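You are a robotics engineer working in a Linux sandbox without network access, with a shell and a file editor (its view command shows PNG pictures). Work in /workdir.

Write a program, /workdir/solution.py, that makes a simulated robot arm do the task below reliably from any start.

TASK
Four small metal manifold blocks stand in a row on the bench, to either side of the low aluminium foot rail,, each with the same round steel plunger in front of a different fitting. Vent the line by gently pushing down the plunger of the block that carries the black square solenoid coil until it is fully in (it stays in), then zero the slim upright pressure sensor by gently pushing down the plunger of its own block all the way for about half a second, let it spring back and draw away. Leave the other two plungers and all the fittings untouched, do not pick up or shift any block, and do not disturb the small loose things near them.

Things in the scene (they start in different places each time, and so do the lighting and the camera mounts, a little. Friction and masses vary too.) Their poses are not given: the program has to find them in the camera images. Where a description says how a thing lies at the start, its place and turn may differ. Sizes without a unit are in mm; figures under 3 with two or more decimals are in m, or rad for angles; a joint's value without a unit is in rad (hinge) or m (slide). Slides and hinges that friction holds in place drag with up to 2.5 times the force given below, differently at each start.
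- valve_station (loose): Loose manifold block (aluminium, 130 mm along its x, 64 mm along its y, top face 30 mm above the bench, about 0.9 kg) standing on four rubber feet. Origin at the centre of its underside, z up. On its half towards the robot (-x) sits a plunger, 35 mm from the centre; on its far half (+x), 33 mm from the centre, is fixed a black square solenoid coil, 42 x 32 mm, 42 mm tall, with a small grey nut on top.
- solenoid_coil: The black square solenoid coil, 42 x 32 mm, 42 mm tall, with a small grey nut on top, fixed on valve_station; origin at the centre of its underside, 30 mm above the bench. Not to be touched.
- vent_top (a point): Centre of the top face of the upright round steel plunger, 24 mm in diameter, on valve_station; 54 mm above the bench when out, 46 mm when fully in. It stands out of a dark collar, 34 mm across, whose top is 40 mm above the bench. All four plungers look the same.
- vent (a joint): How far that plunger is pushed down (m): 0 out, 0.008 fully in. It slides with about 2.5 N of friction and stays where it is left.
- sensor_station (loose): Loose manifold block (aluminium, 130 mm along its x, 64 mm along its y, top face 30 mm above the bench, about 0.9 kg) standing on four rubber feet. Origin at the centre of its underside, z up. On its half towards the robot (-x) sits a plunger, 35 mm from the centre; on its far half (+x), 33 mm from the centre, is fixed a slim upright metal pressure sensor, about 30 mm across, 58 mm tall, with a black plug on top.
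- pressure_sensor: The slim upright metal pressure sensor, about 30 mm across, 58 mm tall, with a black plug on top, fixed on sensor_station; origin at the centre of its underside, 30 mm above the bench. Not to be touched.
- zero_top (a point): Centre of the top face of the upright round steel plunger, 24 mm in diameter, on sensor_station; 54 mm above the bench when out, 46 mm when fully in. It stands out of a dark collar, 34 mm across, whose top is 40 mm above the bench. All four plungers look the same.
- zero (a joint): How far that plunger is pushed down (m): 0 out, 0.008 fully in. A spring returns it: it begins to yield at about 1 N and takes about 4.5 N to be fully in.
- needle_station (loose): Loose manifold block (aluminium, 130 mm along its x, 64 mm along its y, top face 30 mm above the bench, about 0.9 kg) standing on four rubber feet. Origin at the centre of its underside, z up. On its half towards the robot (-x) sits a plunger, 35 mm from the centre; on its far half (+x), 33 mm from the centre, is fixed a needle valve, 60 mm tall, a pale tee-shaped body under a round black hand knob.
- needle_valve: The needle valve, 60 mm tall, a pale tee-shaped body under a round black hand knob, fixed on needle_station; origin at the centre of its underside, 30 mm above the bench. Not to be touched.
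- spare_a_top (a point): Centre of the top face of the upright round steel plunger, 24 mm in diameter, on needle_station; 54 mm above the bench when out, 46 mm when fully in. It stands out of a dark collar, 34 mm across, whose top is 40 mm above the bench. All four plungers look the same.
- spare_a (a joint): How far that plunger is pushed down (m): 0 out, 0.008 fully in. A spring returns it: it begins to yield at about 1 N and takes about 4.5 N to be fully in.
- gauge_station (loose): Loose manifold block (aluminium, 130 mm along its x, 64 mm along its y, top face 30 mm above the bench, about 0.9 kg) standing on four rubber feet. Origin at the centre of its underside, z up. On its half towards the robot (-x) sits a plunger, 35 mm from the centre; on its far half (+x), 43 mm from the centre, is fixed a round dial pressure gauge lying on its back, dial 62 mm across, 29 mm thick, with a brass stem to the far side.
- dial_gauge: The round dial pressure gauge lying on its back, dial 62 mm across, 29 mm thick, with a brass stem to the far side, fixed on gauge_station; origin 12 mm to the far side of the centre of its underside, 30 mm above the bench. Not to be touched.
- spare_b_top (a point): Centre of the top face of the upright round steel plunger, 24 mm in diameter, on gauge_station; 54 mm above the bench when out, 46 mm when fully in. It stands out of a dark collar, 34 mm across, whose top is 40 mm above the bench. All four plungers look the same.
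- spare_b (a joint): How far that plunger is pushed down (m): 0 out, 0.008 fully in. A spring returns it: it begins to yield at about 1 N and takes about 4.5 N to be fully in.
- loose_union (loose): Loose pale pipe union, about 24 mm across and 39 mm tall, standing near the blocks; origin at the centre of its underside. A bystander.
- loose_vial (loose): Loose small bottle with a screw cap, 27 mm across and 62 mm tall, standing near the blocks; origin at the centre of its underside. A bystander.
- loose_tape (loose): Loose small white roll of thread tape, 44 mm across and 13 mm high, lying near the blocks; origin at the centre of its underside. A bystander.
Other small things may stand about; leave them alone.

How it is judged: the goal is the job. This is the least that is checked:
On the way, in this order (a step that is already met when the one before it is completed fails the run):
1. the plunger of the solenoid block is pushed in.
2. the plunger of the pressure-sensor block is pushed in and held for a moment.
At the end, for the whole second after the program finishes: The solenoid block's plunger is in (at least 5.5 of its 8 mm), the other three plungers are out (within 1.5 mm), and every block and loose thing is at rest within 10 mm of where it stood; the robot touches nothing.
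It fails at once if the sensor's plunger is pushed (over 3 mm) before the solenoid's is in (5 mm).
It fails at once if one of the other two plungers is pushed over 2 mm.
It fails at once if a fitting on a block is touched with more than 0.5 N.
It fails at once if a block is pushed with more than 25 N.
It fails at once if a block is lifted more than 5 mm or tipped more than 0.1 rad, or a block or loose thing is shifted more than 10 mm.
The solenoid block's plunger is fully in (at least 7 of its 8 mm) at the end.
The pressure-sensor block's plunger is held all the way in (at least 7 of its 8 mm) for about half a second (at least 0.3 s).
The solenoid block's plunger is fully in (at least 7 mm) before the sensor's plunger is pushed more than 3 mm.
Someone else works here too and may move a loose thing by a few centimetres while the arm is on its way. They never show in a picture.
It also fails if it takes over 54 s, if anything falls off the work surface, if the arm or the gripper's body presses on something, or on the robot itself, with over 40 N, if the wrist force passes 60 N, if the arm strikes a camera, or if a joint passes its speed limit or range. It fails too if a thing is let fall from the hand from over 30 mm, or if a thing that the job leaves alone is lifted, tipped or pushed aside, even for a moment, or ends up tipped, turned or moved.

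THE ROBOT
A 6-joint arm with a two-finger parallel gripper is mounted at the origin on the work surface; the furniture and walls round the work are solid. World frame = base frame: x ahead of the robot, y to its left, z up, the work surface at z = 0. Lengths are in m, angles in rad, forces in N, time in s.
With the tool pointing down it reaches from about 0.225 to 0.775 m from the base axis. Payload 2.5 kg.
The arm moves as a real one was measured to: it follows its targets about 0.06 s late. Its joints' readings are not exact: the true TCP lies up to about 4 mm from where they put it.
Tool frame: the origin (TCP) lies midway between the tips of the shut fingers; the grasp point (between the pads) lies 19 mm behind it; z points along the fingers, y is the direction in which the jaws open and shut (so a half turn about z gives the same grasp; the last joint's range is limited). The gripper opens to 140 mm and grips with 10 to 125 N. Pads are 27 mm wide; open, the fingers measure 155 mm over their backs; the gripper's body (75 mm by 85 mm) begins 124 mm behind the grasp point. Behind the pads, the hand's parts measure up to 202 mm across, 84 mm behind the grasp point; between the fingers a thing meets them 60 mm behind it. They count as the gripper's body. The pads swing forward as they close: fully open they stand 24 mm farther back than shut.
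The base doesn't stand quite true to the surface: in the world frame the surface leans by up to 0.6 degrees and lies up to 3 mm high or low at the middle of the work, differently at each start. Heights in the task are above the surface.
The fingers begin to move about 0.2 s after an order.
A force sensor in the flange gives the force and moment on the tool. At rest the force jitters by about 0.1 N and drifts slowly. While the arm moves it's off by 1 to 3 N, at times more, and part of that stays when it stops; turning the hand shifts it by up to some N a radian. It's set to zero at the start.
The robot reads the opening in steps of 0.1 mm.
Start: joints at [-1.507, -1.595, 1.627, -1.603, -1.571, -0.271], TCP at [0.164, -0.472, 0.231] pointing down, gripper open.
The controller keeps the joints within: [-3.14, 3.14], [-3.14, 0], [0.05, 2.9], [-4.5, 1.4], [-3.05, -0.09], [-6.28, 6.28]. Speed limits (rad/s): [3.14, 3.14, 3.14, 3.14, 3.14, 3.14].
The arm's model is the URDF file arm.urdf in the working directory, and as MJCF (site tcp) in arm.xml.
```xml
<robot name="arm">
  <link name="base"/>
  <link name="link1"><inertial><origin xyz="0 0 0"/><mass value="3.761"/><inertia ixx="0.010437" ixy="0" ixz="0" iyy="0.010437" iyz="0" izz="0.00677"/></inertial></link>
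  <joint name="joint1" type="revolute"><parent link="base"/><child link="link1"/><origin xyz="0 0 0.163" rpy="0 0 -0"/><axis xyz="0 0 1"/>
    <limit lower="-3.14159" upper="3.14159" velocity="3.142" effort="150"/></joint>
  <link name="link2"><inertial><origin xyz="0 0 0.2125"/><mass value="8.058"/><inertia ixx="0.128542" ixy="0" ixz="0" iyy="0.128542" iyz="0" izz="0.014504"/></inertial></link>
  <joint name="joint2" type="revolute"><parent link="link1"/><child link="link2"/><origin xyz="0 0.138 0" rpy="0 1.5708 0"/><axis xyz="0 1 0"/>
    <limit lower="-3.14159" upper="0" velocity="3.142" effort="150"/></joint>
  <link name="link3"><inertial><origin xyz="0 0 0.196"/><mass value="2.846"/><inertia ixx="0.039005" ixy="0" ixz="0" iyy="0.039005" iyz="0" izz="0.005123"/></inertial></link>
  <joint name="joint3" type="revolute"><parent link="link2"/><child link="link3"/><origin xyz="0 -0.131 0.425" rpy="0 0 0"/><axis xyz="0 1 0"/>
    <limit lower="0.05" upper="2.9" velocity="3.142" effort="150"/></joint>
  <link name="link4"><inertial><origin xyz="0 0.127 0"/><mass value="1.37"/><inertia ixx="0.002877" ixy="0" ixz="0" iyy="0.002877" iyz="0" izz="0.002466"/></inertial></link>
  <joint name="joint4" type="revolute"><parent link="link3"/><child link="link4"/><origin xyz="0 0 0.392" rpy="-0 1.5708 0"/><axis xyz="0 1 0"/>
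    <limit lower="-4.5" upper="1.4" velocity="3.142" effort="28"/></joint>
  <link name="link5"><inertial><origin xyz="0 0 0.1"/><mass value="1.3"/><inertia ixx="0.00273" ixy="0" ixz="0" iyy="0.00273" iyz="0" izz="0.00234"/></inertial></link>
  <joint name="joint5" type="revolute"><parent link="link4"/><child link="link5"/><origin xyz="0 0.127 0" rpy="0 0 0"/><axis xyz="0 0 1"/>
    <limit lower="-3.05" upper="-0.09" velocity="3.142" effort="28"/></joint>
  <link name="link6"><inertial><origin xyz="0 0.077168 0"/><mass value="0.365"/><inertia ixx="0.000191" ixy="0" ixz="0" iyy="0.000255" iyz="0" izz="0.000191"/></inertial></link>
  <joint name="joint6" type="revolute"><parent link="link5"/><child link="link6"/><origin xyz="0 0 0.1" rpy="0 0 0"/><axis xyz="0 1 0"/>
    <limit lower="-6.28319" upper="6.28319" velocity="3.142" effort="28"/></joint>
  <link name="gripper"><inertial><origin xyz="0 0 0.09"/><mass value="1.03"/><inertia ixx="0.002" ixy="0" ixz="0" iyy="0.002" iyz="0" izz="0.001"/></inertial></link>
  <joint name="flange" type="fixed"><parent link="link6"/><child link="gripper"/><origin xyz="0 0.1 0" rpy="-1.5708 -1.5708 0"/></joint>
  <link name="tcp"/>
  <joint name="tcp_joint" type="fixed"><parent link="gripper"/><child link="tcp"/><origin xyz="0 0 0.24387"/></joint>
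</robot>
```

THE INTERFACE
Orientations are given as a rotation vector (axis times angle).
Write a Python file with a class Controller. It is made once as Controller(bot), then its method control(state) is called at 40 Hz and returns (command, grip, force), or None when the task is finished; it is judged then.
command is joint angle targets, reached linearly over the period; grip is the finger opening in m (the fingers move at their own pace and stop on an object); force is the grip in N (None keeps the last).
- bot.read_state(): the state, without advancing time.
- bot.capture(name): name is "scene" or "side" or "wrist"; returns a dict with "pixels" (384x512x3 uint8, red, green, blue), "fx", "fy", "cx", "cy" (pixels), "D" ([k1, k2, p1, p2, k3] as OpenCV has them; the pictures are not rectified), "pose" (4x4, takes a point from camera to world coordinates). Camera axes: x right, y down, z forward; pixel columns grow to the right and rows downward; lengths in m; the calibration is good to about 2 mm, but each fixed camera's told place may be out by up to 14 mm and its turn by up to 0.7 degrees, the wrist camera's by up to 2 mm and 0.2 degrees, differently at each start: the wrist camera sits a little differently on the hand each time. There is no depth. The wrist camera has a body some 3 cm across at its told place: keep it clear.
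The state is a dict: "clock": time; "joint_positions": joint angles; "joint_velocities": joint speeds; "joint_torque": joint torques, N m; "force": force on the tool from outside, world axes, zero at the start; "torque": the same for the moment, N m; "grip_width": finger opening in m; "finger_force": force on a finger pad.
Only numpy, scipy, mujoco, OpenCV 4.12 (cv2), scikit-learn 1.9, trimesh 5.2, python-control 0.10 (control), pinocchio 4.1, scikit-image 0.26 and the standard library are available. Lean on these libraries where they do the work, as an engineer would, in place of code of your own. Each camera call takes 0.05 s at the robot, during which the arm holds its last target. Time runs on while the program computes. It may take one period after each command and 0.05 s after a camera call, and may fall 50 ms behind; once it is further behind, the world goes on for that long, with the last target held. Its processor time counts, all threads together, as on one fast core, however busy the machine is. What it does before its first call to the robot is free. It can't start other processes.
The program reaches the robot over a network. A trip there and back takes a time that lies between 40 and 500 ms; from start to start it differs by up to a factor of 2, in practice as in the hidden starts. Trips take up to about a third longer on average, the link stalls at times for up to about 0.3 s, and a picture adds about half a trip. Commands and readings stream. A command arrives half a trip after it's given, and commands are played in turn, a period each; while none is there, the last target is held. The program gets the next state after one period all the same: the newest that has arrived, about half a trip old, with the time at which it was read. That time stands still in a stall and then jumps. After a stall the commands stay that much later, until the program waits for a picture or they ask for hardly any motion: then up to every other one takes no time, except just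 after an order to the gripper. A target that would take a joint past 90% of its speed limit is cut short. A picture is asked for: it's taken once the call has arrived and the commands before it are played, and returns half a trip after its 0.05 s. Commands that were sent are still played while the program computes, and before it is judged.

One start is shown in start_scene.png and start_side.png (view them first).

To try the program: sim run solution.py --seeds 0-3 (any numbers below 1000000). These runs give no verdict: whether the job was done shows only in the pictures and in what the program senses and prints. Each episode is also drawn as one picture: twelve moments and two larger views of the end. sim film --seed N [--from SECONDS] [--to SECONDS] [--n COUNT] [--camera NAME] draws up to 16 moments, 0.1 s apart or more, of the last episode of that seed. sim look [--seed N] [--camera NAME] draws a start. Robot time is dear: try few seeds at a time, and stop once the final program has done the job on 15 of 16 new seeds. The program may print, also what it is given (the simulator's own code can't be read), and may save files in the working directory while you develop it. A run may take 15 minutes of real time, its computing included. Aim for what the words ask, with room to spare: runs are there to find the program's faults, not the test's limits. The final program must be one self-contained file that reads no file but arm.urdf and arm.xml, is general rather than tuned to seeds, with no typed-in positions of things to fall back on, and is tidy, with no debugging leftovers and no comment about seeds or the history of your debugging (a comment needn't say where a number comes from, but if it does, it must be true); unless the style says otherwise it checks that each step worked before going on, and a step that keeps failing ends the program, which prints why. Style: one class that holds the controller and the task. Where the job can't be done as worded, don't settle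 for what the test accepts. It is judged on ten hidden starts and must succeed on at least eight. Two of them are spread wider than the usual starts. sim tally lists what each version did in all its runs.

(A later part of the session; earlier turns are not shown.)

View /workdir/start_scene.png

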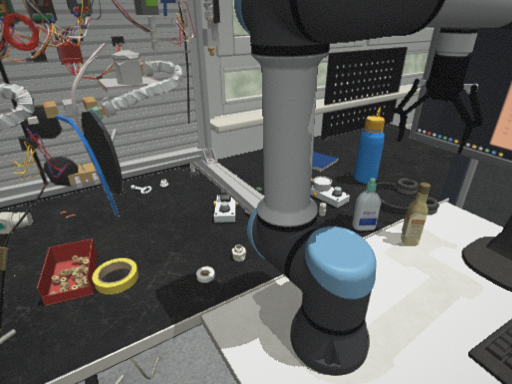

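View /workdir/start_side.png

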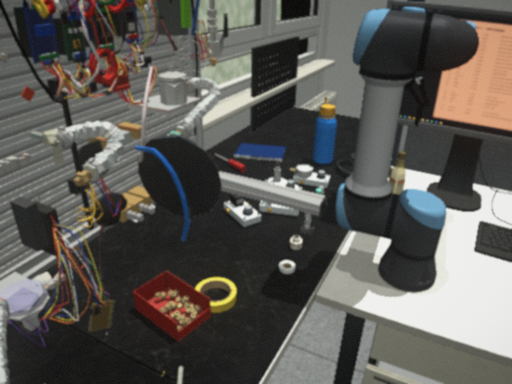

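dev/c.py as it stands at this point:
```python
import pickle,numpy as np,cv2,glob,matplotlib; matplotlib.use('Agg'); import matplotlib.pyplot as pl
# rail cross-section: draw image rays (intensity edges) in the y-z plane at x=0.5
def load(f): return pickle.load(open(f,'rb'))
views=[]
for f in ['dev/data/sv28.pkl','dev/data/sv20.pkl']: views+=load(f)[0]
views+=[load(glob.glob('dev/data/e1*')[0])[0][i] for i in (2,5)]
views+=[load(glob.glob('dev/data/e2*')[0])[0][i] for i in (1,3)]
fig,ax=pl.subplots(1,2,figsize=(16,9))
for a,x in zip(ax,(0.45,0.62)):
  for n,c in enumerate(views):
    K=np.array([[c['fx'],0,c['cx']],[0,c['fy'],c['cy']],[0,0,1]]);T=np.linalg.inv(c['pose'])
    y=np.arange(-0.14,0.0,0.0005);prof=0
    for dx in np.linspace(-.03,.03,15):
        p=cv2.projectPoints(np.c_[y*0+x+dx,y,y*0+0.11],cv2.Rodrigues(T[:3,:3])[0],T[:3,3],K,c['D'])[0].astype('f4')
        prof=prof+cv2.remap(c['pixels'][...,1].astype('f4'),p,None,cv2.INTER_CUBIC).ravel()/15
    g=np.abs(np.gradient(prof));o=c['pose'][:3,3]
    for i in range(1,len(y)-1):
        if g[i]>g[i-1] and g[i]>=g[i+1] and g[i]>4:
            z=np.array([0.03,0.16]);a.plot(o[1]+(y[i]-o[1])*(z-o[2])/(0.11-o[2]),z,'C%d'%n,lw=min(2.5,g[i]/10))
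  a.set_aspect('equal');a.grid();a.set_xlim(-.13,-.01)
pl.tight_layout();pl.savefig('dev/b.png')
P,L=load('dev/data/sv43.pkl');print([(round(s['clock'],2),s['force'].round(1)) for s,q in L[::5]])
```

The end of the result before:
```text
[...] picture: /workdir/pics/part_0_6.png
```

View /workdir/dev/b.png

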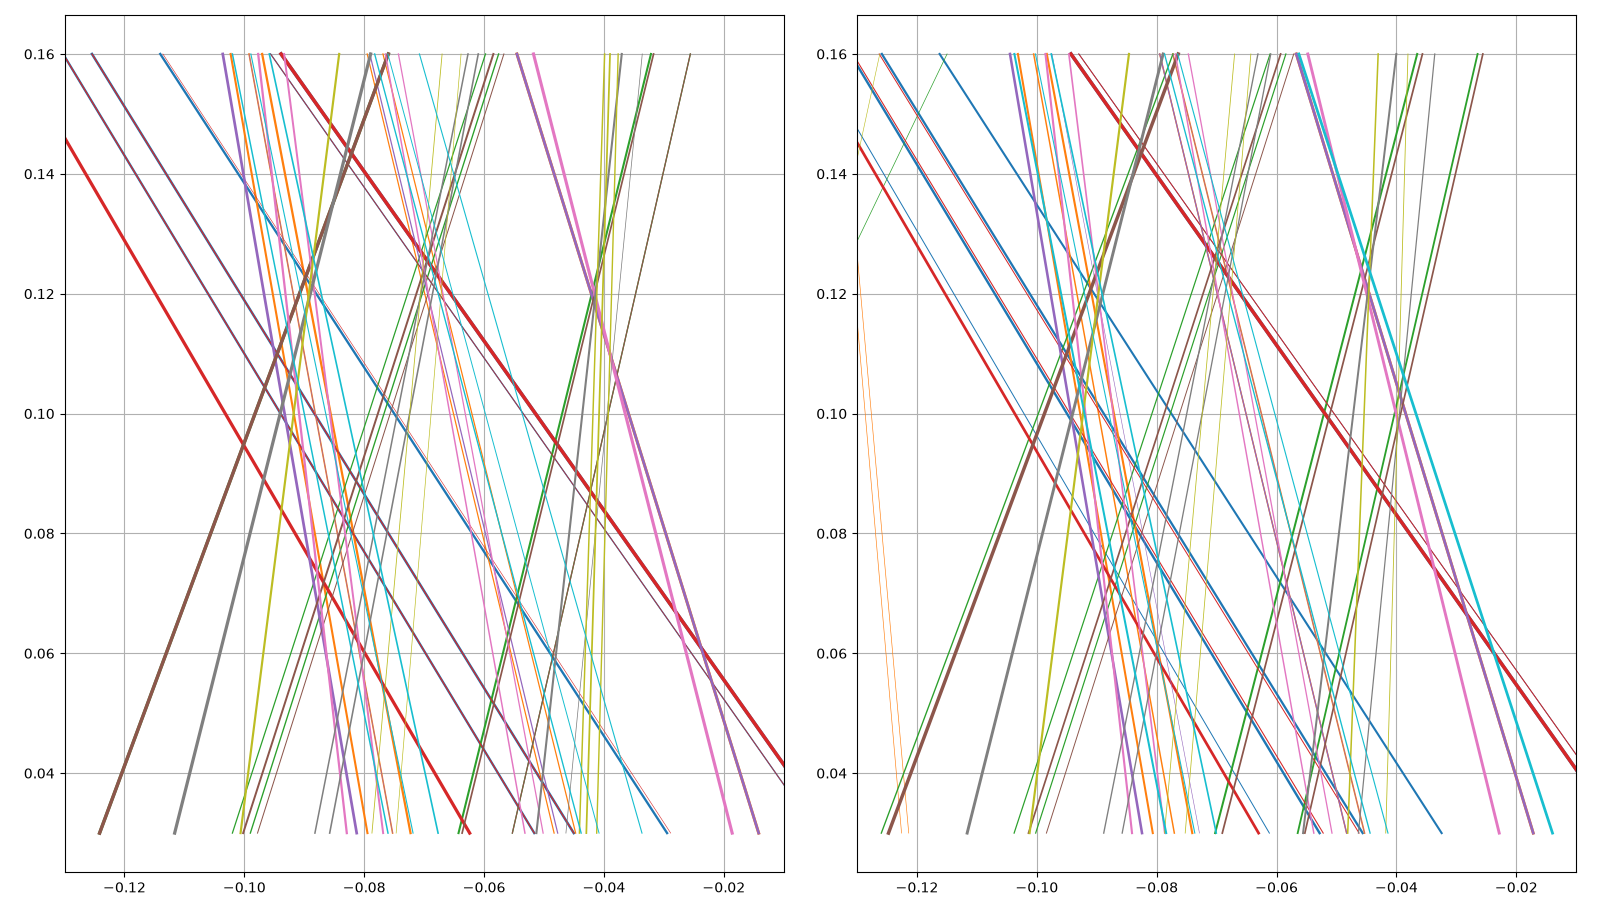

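```bash
cd /workdir; cat > dev/c.py <<'E'
import pickle,numpy as np,cv2,glob,mujoco
P,L=pickle.load(open(glob.glob('dev/data/e2*')[0],'rb'))
m=mujoco.MjModel.from_xml_path('arm.xml');d=mujoco.MjData(m)
def fk(q):
    d.qpos[:]=q;mujoco.mj_kinematics(m,d);T=np.eye(4);T[:3,:3]=d.site_xmat[0].reshape(3,3);T[:3,3]=d.site_xpos[0];return T
def rect(c,f,g=0.6):
    K=np.array([[c['fx'],0,c['cx']],[0,c['fy'],c['cy']],[0,0,1]]);T=np.linalg.inv(c['pose'])@fk(c['q'])
    Z,Y=np.meshgrid(np.arange(-0.2,0.02,0.00025),np.arange(-0.08,0.08,0.00025),indexing='ij')
    p=cv2.projectPoints(f(Y.ravel(),Z.ravel()),cv2.Rodrigues(T[:3,:3])[0],T[:3,3],K,c['D'])[0].reshape(*Y.shape,2).astype('f4')
    im=cv2.remap((255*(c['pixels'][...,::-1]/255.)**g).astype('u1'),p,None,cv2.INTER_CUBIC)
    for i in range(0,880,80): cv2.line(im,(0,i),(640,i),(0,160,0));cv2.putText(im,str(200-i//4),(0,i+14),0,.5,(0,255,255))
    for i in range(0,640,80): cv2.line(im,(i,0),(i,880),(0,160,0));cv2.putText(im,str(i//4-80),(i,870),0,.5,(0,255,255))
    return im
cv2.imwrite('dev/b.png',np.hstack([rect(P[4],lambda y,z:np.c_[y*0+.0135,y,z]),rect(P[12],lambda y,z:np.c_[y*0,y,z]),rect(P[13],lambda y,z:np.c_[y,y*0,z])]))
E
python dev/c.py; sim film --seed 6 --from 0 --to 2.5 --n 6 --camera scene
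```

View /workdir/dev/b.png

```text
picture: /workdir/pics/part_1_6.png
```

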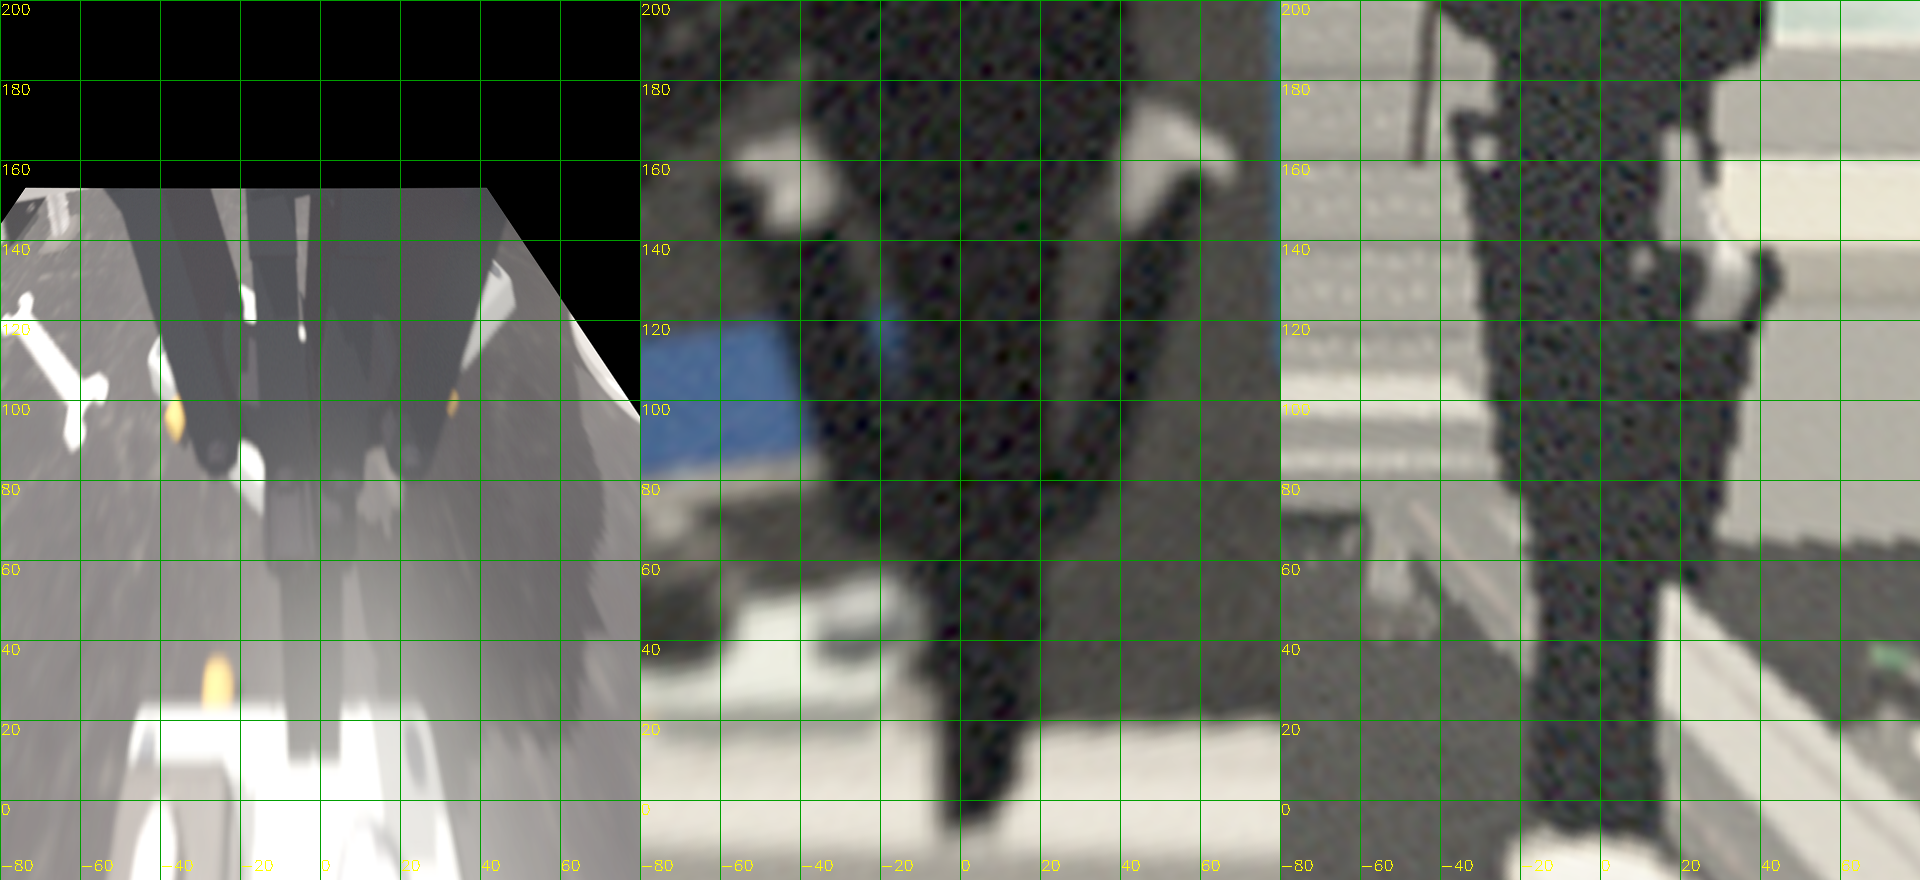

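```bash
cd /workdir; cat > dev/vis.py <<'E'
import cv2, numpy as np, itertools
from scipy.ndimage import map_coordinates
from scipy.optimize import minimize
from scipy.spatial.transform import Rotation
BLOCK_TOP,COLLAR_TOP,PLUNGER_TOP=0.030,0.040,0.054
RAIL=np.array([[0.27,-0.094,0.072],[0.80,-0.040,0.123]])
HAND=np.array([[0,.0135,.0075],[.057,.0135,.008],[.060,.018,.015],[.072,.018,.015],[.076,.018,.033],[.155,.02,.062]])
def circle(x,y,z,r,n,sign):
    a=np.arange(n)*2*np.pi/n
    d=np.c_[np.cos(a),np.sin(a),0*a]
    return np.c_[[x,y,z]+r*d,sign*d]
def edges():
    rows=[]
    for s in (-1,1):
        rows+=[[x,s*.032,BLOCK_TOP,0,-s,0] for x in np.linspace(-.026,.096,18)]
        rows+=[[.035+s*.065,y,BLOCK_TOP,-s,0,0] for y in np.linspace(-.028,.028,11)]
    scr=[circle(.035+a*.057,b*.024,BLOCK_TOP,.004,8,1) for a in(-1,1) for b in (-1,1)]
    return np.vstack([rows,*scr,circle(0,0,COLLAR_TOP,.017,24,1),circle(0,0,PLUNGER_TOP,.012,20,-1)])
EDGES=edges()
def project(c,pts):
    p=(pts-c['pose'][:3,3])@c['pose'][:3,:3]
    n=p[...,:2]/p[...,2:]
    r2=(n*n).sum(-1,keepdims=True)
    return n*(1+c['D'][0]*r2)*[c['fx'],c['fy']]+[c['cx'],c['cy']]
def place(pose,pts):
    c,s=np.cos(pose[3]),np.sin(pose[3])
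    return pts@np.array([[c,s,0],[-s,c,0],[0,0,1]])+pose[:3]
def fill(im,c,pts,col):
    cv2.fillConvexPoly(im,cv2.convexHull((project(c,pts)*16).astype(np.int32)),col,shift=4)
def prepare(c,T):
    hid=np.zeros(c['pixels'].shape[:2],np.uint8)
    fill(hid,c,np.array(list(itertools.product(*RAIL.T))),1)
    for a,b in zip(HAND,HAND[1:]):
        pts=np.array([[sx*w,sy*t,-d] for d,w,t in (a,b) for sx in(-1,1) for sy in (-1,1)])
        fill(hid,c,pts@T[:3,:3].T+T[:3,3],1)
    c['seen']=1-cv2.dilate(hid,np.ones((7,7),np.uint8))
    g=cv2.GaussianBlur(c['pixels'].astype('f4').mean(2),(0,0),0.8)
    G=np.dstack([cv2.Sobel(g,cv2.CV_32F,1,0),cv2.Sobel(g,cv2.CV_32F,0,1)])/8
    c['grad']=G/np.sqrt(np.linalg.norm(G,axis=2,keepdims=True)+2)*c['seen'][...,None]
    c['grey']=g
def sample(im,px):
    return cv2.remap(im,px.astype('f4').reshape(-1,px.shape[-2],2),None,cv2.INTER_LINEAR)
def escore(c,pose):
    p=project(c,place(pose,EDGES[:,:3])); n=project(c,place(pose,EDGES[:,:3]+1e-4*EDGES[:,3:]))-p
    n/=np.linalg.norm(n,axis=1,keepdims=True)
    g=sample(c['grad'],p)[0]
    return (g*n).sum(1),g,p
def refine(c,pose,freez):
    sc=np.array([.002,.002,.004 if freez else 0,.04])
    def cost(u):
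        q=pose+u*sc
        return -escore(c,q)[0].mean()+(q[2]/.03)**2
    r=minimize(cost,np.zeros(4),method='Nelder-Mead',options=dict(initial_simplex=np.vstack([np.zeros(4),np.eye(4)]),xatol=.03,fatol=.002))
    return pose+r.x*sc
def candidates(c,lo,hi,n):
    R=0.002;H=54
    xs,ys=[np.arange(a-H*R,b+H*R,R) for a,b in zip(lo,hi)]
    X,Y=np.meshgrid(xs,ys,indexing='ij')
    fields={}
    for z in np.unique(EDGES[:,2]):
        px=project(c,np.dstack([X,Y,X*0+z]))
        g=cv2.GaussianBlur(sample(c['grey'],px),(0,0),.7)
        G=np.dstack(np.gradient(g))
        G=G/(np.linalg.norm(G,axis=2,keepdims=True)+6)*sample(c['seen'],px)[...,None]
        fields[z]=G.astype('f4')
    def corr(z,yaw):
        e=EDGES[EDGES[:,2]==z];pose=np.array([0,0,0,yaw])
        ij=np.round(place(pose,e[:,:3])[:,:2]/R).astype(int)+H
        K=np.zeros((2*H+1,2*H+1,2),'f4');np.add.at(K,tuple(ij.T),place(pose,e[:,3:])[:,:2])
        return cv2.matchTemplate(fields[z],K,cv2.TM_CCORR)
    yaws=np.radians(np.arange(-60,61,4))
    S=np.array([corr(BLOCK_TOP,y) for y in yaws])
    best=(S.max(0)+corr(COLLAR_TOP,0)+corr(PLUNGER_TOP,0))/len(EDGES)
    out=[]
    for _ in range(n):
        i,j=np.unravel_index(best.argmax(),best.shape)
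        out.append((best[i,j],np.array([xs[i+H],ys[j+H],0,yaws[S[:,i,j].argmax()]])))
        cv2.circle(best,(int(j),int(i)),22,-1,-1)
    return out
E
cat > dev/t.py <<'E'
import pickle,glob,time,sys,mujoco;sys.path.insert(0,'dev')
from vis import *
cv2.setNumThreads(1)
np.set_printoptions(precision=4,suppress=True)
m=mujoco.MjModel.from_xml_path('arm.xml');d=mujoco.MjData(m)
def fk(q):
    d.qpos[:]=q;mujoco.mj_kinematics(m,d);T=np.eye(4);T[:3,:3]=d.site_xmat[0].reshape(3,3);T[:3,3]=d.site_xpos[0];return T
V=[]
for f in sorted(glob.glob('dev/data/sv*')): V+=pickle.load(open(f,'rb'))[0]
V+=[c for c in pickle.load(open(glob.glob('dev/data/e2*')[0],'rb'))[0][3:] if c['name']=='wrist'][1:]
ims=[]
for k,c in enumerate(V):
    t=time.time();prepare(c,fk(c['q']));C=candidates(c,(.3,-.55),(.7,.25),6);t1=time.time()-t
    im=c['pixels'][...,::-1].copy();im[c['seen']==0,2]=140
    for s,p in C:
        p=refine(c,p,True);e,g,px=escore(c,p)
        vis=sample(c['seen'],px)[0]>0;a=e/(np.linalg.norm(g,axis=1)+.7)
        print(k,'%.2f'%s,p,'vis %.2f sum %.2f mean %.2f ring %.2f'%(vis.mean(),a.mean(),a[vis].mean(),a[-44:].mean()))
        if s>.15:
            for u in px: cv2.circle(im,tuple(np.round(u).astype(int)),0,(0,0,255))
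            cv2.putText(im,'%.2f'%s,tuple(px[0].astype(int)),0,.5,(0,255,255))
    print(t1,time.time()-t);ims.append(im)
cv2.imwrite('dev/a.png',np.vstack([np.hstack(ims[i:i+4]) for i in range(0,len(ims),4)]))
E
python dev/t.py
```

View /workdir/dev/a.png

```text
0 0.67 [ 0.4666 -0.4539  0.0005  0.0874] vis 1.00 sum 0.83 mean 0.83 ring 0.79
0 0.60 [ 0.4711 -0.1773 -0.0028 -0.0635] vis 1.00 sum 0.72 mean 0.72 ring 0.59
0 0.40 [ 0.5164 -0.0876 -0.0025 -0.0744] vis 0.58 sum 0.48 mean 0.82 ring 0.49
0 0.24 [ 0.513  -0.1348 -0.0015 -0.0719] vis 1.00 sum 0.27 mean 0.27 ring 0.28
0 0.22 [ 0.4259 -0.175  -0.0032 -0.0452] vis 1.00 sum 0.24 mean 0.24 ring 0.14
0 0.19 [ 0.4227 -0.4586  0.0002  0.1005] vis 0.66 sum 0.22 mean 0.32 ring 0.11
0.3065314292907715 0.3454570770263672
1 0.65 [ 0.4698 -0.1761 -0.0014 -0.0677] vis 0.86 sum 0.75 mean 0.87 ring 0.82
1 0.61 [ 0.4655 -0.4531  0.0003  0.0819] vis 1.00 sum 0.70 mean 0.70 ring 0.45
1 0.51 [ 0.5847  0.1158 -0.0017  0.3512] vis 0.99 sum 0.56 mean 0.57 ring 0.40
1 0.31 [ 0.5154 -0.086  -0.0014 -0.0786] vis 0.43 sum 0.37 mean 0.85 ring 0.27
1 0.23 [ 0.6281  0.1324 -0.002   0.3531] vis 0.78 sum 0.20 mean 0.25 ring 0.30
1 0.22 [ 0.4615 -0.4077 -0.0012  0.086 ] vis 1.00 sum 0.25 mean 0.25 ring 0.11
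0.3019895553588867 0.3381776809692383
2 0.60 [ 0.4684 -0.1735 -0.     -0.0752] vis 1.00 sum 0.69 mean 0.69 ring 0.54
2 0.55 [0.5831 0.1186 0.0016 0.3572] vis 1.00 sum 0.69 mean 0.69 ring 0.66
2 0.21 [0.6283 0.136  0.0017 0.3243] vis 0.89 sum 0.18 mean 0.20 ring 0.23
2 0.21 [ 0.3917 -0.2419  0.0016 -0.0251] vis 1.00 sum 0.10 mean 0.10 ring 0.05
2 0.19 [ 0.4232 -0.1712 -0.0003 -0.0558] vis 1.00 sum 0.20 mean 0.20 ring 0.10
2 0.17 [ 0.4898 -0.2186 -0.0008  0.4607] vis 1.00 sum 0.23 mean 0.23 ring 0.35
0.29872989654541016 0.33620238304138184
3 0.63 [ 0.4707 -0.2065  0.0032  0.6136] vis 1.00 sum 0.76 mean 0.76 ring 0.66
3 0.54 [ 0.5997 -0.2505  0.0041 -0.2576] vis 1.00 sum 0.67 mean 0.67 ring 0.61
3 0.29 [ 0.4338 -0.3801  0.0011 -0.1509] vis 0.43 sum 0.33 mean 0.76 ring 0.00
3 0.21 [ 0.6295 -0.5308  0.0001  0.2932] vis 0.88 sum 0.26 mean 0.30 ring 0.00
3 0.18 [ 0.5246 -0.1673  0.0051 -0.9949] vis 1.00 sum 0.25 mean 0.25 ring 0.19
3 0.18 [ 0.4436 -0.4294 -0.0023  0.5986] vis 0.84 sum 0.23 mean 0.27 ring 0.15
0.2976551055908203 0.3339579105377197
4 0.59 [ 0.47   -0.2055  0.0007  0.613 ] vis 0.82 sum 0.71 mean 0.85 ring 0.75
4 0.57 [ 0.5986 -0.2492  0.0064 -0.2614] vis 1.00 sum 0.72 mean 0.72 ring 0.60
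4 0.53 [ 0.4326 -0.3797  0.0022 -0.1535] vis 1.00 sum 0.62 mean 0.62 ring 0.51
4 0.49 [0.5115 0.0915 0.0009 0.4425] vis 1.00 sum 0.60 mean 0.60 ring 0.56
4 0.23 [ 0.5258 -0.1655  0.0027 -0.9242] vis 1.00 sum 0.30 mean 0.30 ring 0.30
4 0.20 [ 0.4534 -0.4296 -0.0041  0.3995] vis 1.00 sum 0.21 mean 0.21 ring 0.09
0.3017725944519043 0.34138941764831543
5 0.69 [0.5104 0.0934 0.0025 0.4344] vis 1.00 sum 0.83 mean 0.83 ring 0.85
5 0.57 [ 0.4689 -0.2041  0.0025  0.6077] vis 0.93 sum 0.66 mean 0.71 ring 0.51
5 0.43 [ 0.5985 -0.2483  0.0039 -0.2609] vis 0.76 sum 0.47 mean 0.62 ring 0.34
5 0.21 [ 0.5547 -0.2449 -0.0005  0.0697] vis 0.99 sum 0.12 mean 0.12 ring 0.06
5 0.21 [ 0.435  -0.2293 -0.0005  0.5973] vis 1.00 sum 0.21 mean 0.21 ring 0.02
5 0.21 [ 0.5725  0.1248 -0.0011 -1.1005] vis 1.00 sum 0.26 mean 0.26 ring 0.33
0.3049349784851074 0.3438260555267334
6 0.59 [ 0.5421 -0.2764  0.0061 -0.3144] vis 1.00 sum 0.77 mean 0.77 ring 0.82
6 0.51 [ 0.4654 -0.3868  0.0062 -0.3825] vis 0.77 sum 0.68 mean 0.87 ring 0.65
6 0.26 [ 0.6384 -0.0768 -0.0012 -0.3581] vis 0.37 sum 0.31 mean 0.81 ring 0.24
6 0.22 [ 0.5884 -0.2904  0.0007 -0.3434] vis 1.00 sum 0.26 mean 0.26 ring 0.18
6 0.21 [ 0.6292 -0.5323  0.0008  0.2864] vis 0.88 sum 0.25 mean 0.28 ring -0.02
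6 0.19 [ 0.4245 -0.371   0.0036 -0.3719] vis 0.45 sum 0.20 mean 0.44 ring -0.01
0.30977296829223633 0.348865270614624
7 0.57 [0.5417 0.093  0.002  0.3039] vis 1.00 sum 0.63 mean 0.63 ring 0.42
7 0.55 [ 0.5407 -0.2747  0.0074 -0.3099] vis 1.00 sum 0.71 mean 0.71 ring 0.71
7 0.53 [ 0.4639 -0.386   0.0068 -0.3789] vis 1.00 sum 0.65 mean 0.65 ring 0.56
7 0.24 [ 0.5876 -0.2901  0.0003 -0.2822] vis 1.00 sum 0.27 mean 0.27 ring 0.29
7 0.19 [ 0.4232 -0.3709  0.0042 -0.3802] vis 1.00 sum 0.24 mean 0.24 ring 0.08
7 0.19 [ 0.3605  0.1476 -0.0006 -0.0018] vis 0.87 sum 0.14 mean 0.17 ring 0.15
0.3059988021850586 0.35184645652770996
8 0.66 [0.5393 0.0934 0.0057 0.3072] vis 1.00 sum 0.84 mean 0.84 ring 0.79
8 0.22 [ 0.5401 -0.2754  0.0012 -0.3214] vis 0.33 sum 0.26 mean 0.79 ring 0.19
8 0.20 [ 0.437  -0.2437  0.0014 -0.0402] vis 0.94 sum 0.14 mean 0.14 ring 0.12
8 0.19 [ 0.603  -0.2435 -0.0001 -0.0341] vis 0.96 sum 0.12 mean 0.12 ring 0.32
8 0.19 [0.4933 0.0785 0.0027 0.3157] vis 1.00 sum 0.18 mean 0.18 ring 0.05
8 0.18 [ 0.5543 -0.2331 -0.0005 -0.2828] vis 0.87 sum 0.17 mean 0.20 ring 0.20
0.3024890422821045 0.33996105194091797
9 0.67 [ 0.4563 -0.4283  0.0014  0.1322] vis 0.92 sum 0.79 mean 0.85 ring 0.84
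9 0.64 [ 0.5743 -0.1279  0.0039 -0.493 ] vis 1.00 sum 0.71 mean 0.71 ring 0.51
9 0.36 [ 0.3996 -0.3011  0.      0.1633] vis 0.46 sum 0.41 mean 0.88 ring 0.17
9 0.21 [ 0.6329 -0.1617  0.0043  1.0684] vis 0.87 sum 0.22 mean 0.25 ring 0.23
9 0.21 [ 0.5529 -0.1679  0.0012 -0.4934] vis 1.00 sum 0.20 mean 0.20 ring -0.05
9 0.20 [ 0.465  -0.2889 -0.0017  0.1482] vis 1.00 sum 0.27 mean 0.27 ring 0.51
0.3101646900177002 0.35209226608276367
10 0.65 [ 0.573  -0.1272  0.0044 -0.4982] vis 0.96 sum 0.80 mean 0.82 ring 0.82
10 0.62 [ 0.4551 -0.4281  0.0028  0.1293] vis 1.00 sum 0.68 mean 0.68 ring 0.41
10 0.53 [0.5541 0.1196 0.0035 0.2125] vis 1.00 sum 0.57 mean 0.57 ring 0.33
10 0.35 [ 0.3983 -0.3023  0.0009  0.1707] vis 0.45 sum 0.39 mean 0.87 ring 0.14
10 0.23 [ 0.6284 -0.156   0.0006 -0.4981] vis 0.93 sum 0.23 mean 0.25 ring 0.37
10 0.22 [ 0.4108 -0.4369 -0.0013  0.1382] vis 1.00 sum 0.26 mean 0.26 ring 0.13
0.30676841735839844 0.35019397735595703
11 0.62 [0.5522 0.1211 0.0062 0.2072] vis 1.00 sum 0.75 mean 0.75 ring 0.78
11 0.34 [ 0.5732 -0.1266  0.0039 -0.4991] vis 0.60 sum 0.39 mean 0.63 ring 0.13
11 0.23 [ 0.6     0.1332 -0.0008  0.3315] vis 1.00 sum 0.27 mean 0.27 ring 0.27
11 0.21 [ 0.4335 -0.2436 -0.0011  0.0185] vis 1.00 sum 0.15 mean 0.15 ring 0.25
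11 0.21 [ 0.6331 -0.1617  0.002   1.0589] vis 0.66 sum 0.22 mean 0.34 ring 0.33
11 0.21 [ 0.3961 -0.3001  0.0012  0.1483] vis 0.25 sum 0.22 mean 0.87 ring 0.00
0.30963683128356934 0.34598779678344727
12 0.63 [ 0.5374 -0.3861  0.005   0.0358] vis 1.00 sum 0.82 mean 0.82 ring 0.81
12 0.61 [ 0.4177 -0.1236  0.0019 -0.5624] vis 1.00 sum 0.70 mean 0.70 ring 0.50
12 0.58 [ 0.4349 -0.2938  0.001   0.0575] vis 0.93 sum 0.78 mean 0.83 ring 0.80
12 0.24 [ 0.6005 -0.3844  0.0006  0.0704] vis 1.00 sum 0.25 mean 0.25 ring 0.41
12 0.22 [ 0.5037 -0.2866  0.0023 -0.1745] vis 1.00 sum 0.30 mean 0.30 ring 0.49
12 0.20 [ 0.536  -0.3381  0.0033  0.0429] vis 1.00 sum 0.30 mean 0.30 ring 0.23
0.3144569396972656 0.352431058883667
13 0.56 [ 0.4332 -0.2932  0.003   0.0434] vis 0.87 sum 0.68 mean 0.77 ring 0.63
13 0.54 [ 0.5363 -0.3856  0.0055  0.0336] vis 1.00 sum 0.65 mean 0.65 ring 0.47
13 0.44 [ 0.4161 -0.1233  0.0008 -0.5653] vis 0.61 sum 0.50 mean 0.82 ring 0.51
13 0.21 [ 0.4884 -0.3911 -0.0004  0.0436] vis 1.00 sum 0.23 mean 0.23 ring 0.14
13 0.20 [ 0.5023 -0.2966  0.0002  0.3107] vis 1.00 sum 0.25 mean 0.25 ring 0.36
13 0.20 [ 0.5995 -0.3825  0.004  -0.8943] vis 1.00 sum 0.24 mean 0.24 ring 0.37
0.30835890769958496 0.35263991355895996
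14 0.33 [ 0.6028 -0.0455  0.0034  0.2588] vis 0.51 sum 0.40 mean 0.79 ring 0.32
14 0.32 [ 0.4294 -0.2461  0.0008  0.0379] vis 0.97 sum 0.25 mean 0.26 ring 0.25
14 0.24 [ 0.404  -0.1825  0.0022  0.1382] vis 0.96 sum 0.25 mean 0.26 ring 0.18
14 0.21 [ 0.4311 -0.2934  0.0017  0.0401] vis 0.29 sum 0.26 mean 0.88 ring 0.00
14 0.20 [ 0.4146 -0.1216  0.0039 -0.5724] vis 0.49 sum 0.23 mean 0.47 ring 0.06
14 0.19 [ 0.4963 -0.2442  0.0001  0.0218] vis 1.00 sum 0.13 mean 0.13 ring 0.32
0.3073916435241699 0.3493919372558594
15 0.61 [ 0.4877 -0.1833  0.0031 -0.3128] vis 1.00 sum 0.78 mean 0.78 ring 0.63
15 0.43 [ 0.536  -0.0901  0.0008  0.2113] vis 0.54 sum 0.48 mean 0.85 ring 0.52
15 0.34 [ 0.4067 -0.4642  0.0033  0.1466] vis 0.51 sum 0.39 mean 0.77 ring 0.32
15 0.21 [ 0.4456 -0.1688  0.0014 -0.3194] vis 1.00 sum 0.24 mean 0.24 ring 0.16
15 0.20 [ 0.5303 -0.1959 -0.0005 -0.3059] vis 1.00 sum 0.22 mean 0.22 ring 0.13
15 0.20 [ 0.5464 -0.1332 -0.0009  0.1992] vis 1.00 sum 0.24 mean 0.24 ring 0.05
0.31156420707702637 0.351581335067749
16 0.62 [ 0.4871 -0.1829  0.0028 -0.3141] vis 0.95 sum 0.82 mean 0.87 ring 0.87
16 0.60 [ 0.4336  0.1388  0.0041 -0.0124] vis 1.00 sum 0.67 mean 0.67 ring 0.41
16 0.52 [ 0.4056 -0.4649  0.0011  0.1439] vis 0.98 sum 0.57 mean 0.58 ring 0.43
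16 0.33 [ 0.5352 -0.0901  0.0008  0.1972] vis 0.44 sum 0.39 mean 0.86 ring 0.36
16 0.23 [ 0.4022 -0.4213  0.0017  0.0037] vis 1.00 sum 0.25 mean 0.25 ring 0.21
16 0.22 [ 0.3888  0.1426 -0.0006 -0.0092] vis 1.00 sum 0.21 mean 0.21 ring 0.01
0.3290235996246338 0.3704490661621094
17 0.67 [ 0.4328  0.1405  0.0035 -0.0181] vis 0.98 sum 0.81 mean 0.83 ring 0.84
17 0.58 [ 0.4859 -0.1812  0.0038 -0.3114] vis 1.00 sum 0.67 mean 0.67 ring 0.52
17 0.22 [ 0.3877  0.1421  0.001  -0.0232] vis 0.57 sum 0.24 mean 0.41 ring 0.15
17 0.20 [ 0.5563 -0.211  -0.0012  0.9641] vis 0.86 sum 0.19 mean 0.22 ring 0.19
17 0.18 [ 0.5004 -0.138   0.0015 -0.3085] vis 0.72 sum 0.24 mean 0.33 ring 0.09
17 0.17 [ 0.4404 -0.1697  0.0013 -0.2873] vis 0.99 sum 0.19 mean 0.19 ring 0.01
0.3164224624633789 0.3550689220428467
18 0.57 [ 0.5582 -0.3142  0.0011  0.0448] vis 0.94 sum 0.74 mean 0.79 ring 0.68
18 0.22 [ 0.6194 -0.3113  0.0002  0.059 ] vis 0.99 sum 0.21 mean 0.21 ring 0.24
18 0.19 [ 0.5612 -0.3622  0.0004  0.0719] vis 1.00 sum 0.22 mean 0.22 ring 0.04
18 0.18 [ 0.5131 -0.3178 -0.0023  0.0699] vis 0.96 sum 0.20 mean 0.21 ring 0.08
18 0.16 [ 0.4445 -0.3221 -0.0006  0.0767] vis 1.00 sum 0.21 mean 0.21 ring 0.09
18 0.15 [ 0.5862 -0.4459  0.0002 -0.0675] vis 1.00 sum 0.10 mean 0.10 ring 0.03
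0.32262301445007324 0.36137866973876953
19 0.46 [ 0.5581 -0.3141  0.0011  0.052 ] vis 0.66 sum 0.51 mean 0.77 ring 0.42
19 0.19 [ 0.5605 -0.3621  0.0005  0.0608] vis 1.00 sum 0.19 mean 0.19 ring 0.03
19 0.19 [ 0.6269 -0.3102 -0.0024  0.0679] vis 0.93 sum 0.18 mean 0.19 ring 0.31
19 0.14 [ 0.5137 -0.3139 -0.0012 -0.0048] vis 0.84 sum 0.17 mean 0.20 ring 0.11
19 0.14 [ 0.6861 -0.3559 -0.0001 -0.6152] vis 1.00 sum 0.21 mean 0.21 ring 0.27
19 0.13 [ 0.6408 -0.4275 -0.0004 -0.0679] vis 1.00 sum 0.09 mean 0.09 ring 0.04
0.3108084201812744 0.3478832244873047
20 0.46 [ 0.5581 -0.3145  0.0005  0.0563] vis 0.66 sum 0.51 mean 0.76 ring 0.44
20 0.19 [ 0.5606 -0.3621  0.0007  0.0608] vis 1.00 sum 0.19 mean 0.19 ring 0.03
20 0.19 [ 0.6267 -0.3103 -0.002   0.0674] vis 0.93 sum 0.18 mean 0.19 ring 0.31
20 0.15 [ 0.5135 -0.3136 -0.0007 -0.0107] vis 0.84 sum 0.17 mean 0.21 ring 0.12
20 0.14 [ 0.6859 -0.356   0.0001 -0.6156] vis 1.00 sum 0.21 mean 0.21 ring 0.26
20 0.13 [ 0.4425 -0.3318 -0.0011  0.1822] vis 0.90 sum 0.14 mean 0.16 ring 0.05
0.3093602657318115 0.3504445552825928
21 0.64 [ 0.4175 -0.1604  0.0009 -0.341 ] vis 0.92 sum 0.74 mean 0.81 ring 0.66
21 0.51 [ 0.5885 -0.2074  0.0025  0.4833] vis 1.00 sum 0.58 mean 0.58 ring 0.29
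21 0.31 [ 0.5563 -0.3137  0.0021  0.044 ] vis 0.78 sum 0.43 mean 0.55 ring 0.40
21 0.25 [ 0.6108 -0.3124 -0.0018  0.1262] vis 0.87 sum 0.27 mean 0.32 ring 0.40
21 0.21 [ 0.6806 -0.1688 -0.0009  0.2299] vis 0.80 sum 0.23 mean 0.28 ring 0.42
21 0.21 [ 0.5569 -0.2246 -0.0036  0.4723] vis 1.00 sum 0.26 mean 0.26 ring 0.14
0.30066370964050293 0.3386654853820801
22 0.49 [ 0.4172 -0.1608  0.0004 -0.3373] vis 0.68 sum 0.54 mean 0.80 ring 0.38
22 0.43 [ 0.5902 -0.2074 -0.0003  0.5009] vis 0.88 sum 0.42 mean 0.48 ring 0.09
22 0.27 [ 0.5549 -0.2268 -0.0019  0.4932] vis 1.00 sum 0.25 mean 0.25 ring 0.19
22 0.25 [ 0.5579 -0.3146 -0.0003  0.043 ] vis 0.43 sum 0.27 mean 0.63 ring 0.07
22 0.22 [ 0.6401 -0.1777  0.0013 -0.0577] vis 0.66 sum 0.20 mean 0.30 ring 0.31
22 0.18 [ 0.4902 -0.1775 -0.0066 -0.4701] vis 1.00 sum 0.20 mean 0.20 ring 0.28
0.2899458408355713 0.32983827590942383
23 0.49 [ 0.4172 -0.1608  0.0005 -0.3384] vis 0.68 sum 0.54 mean 0.80 ring 0.38
23 0.42 [ 0.5898 -0.2074  0.0001  0.5017] vis 0.88 sum 0.42 mean 0.48 ring 0.09
23 0.27 [ 0.555  -0.2268 -0.0021  0.4932] vis 1.00 sum 0.26 mean 0.26 ring 0.19
23 0.24 [ 0.5577 -0.3146 -0.0001  0.0435] vis 0.43 sum 0.27 mean 0.64 ring 0.07
23 0.22 [ 0.6398 -0.1778  0.0015 -0.0596] vis 0.66 sum 0.20 mean 0.30 ring 0.31
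23 0.18 [ 0.4902 -0.1776 -0.0064 -0.4703] vis 1.00 sum 0.21 mean 0.21 ring 0.28
0.2951686382293701 0.3361470699310303
```

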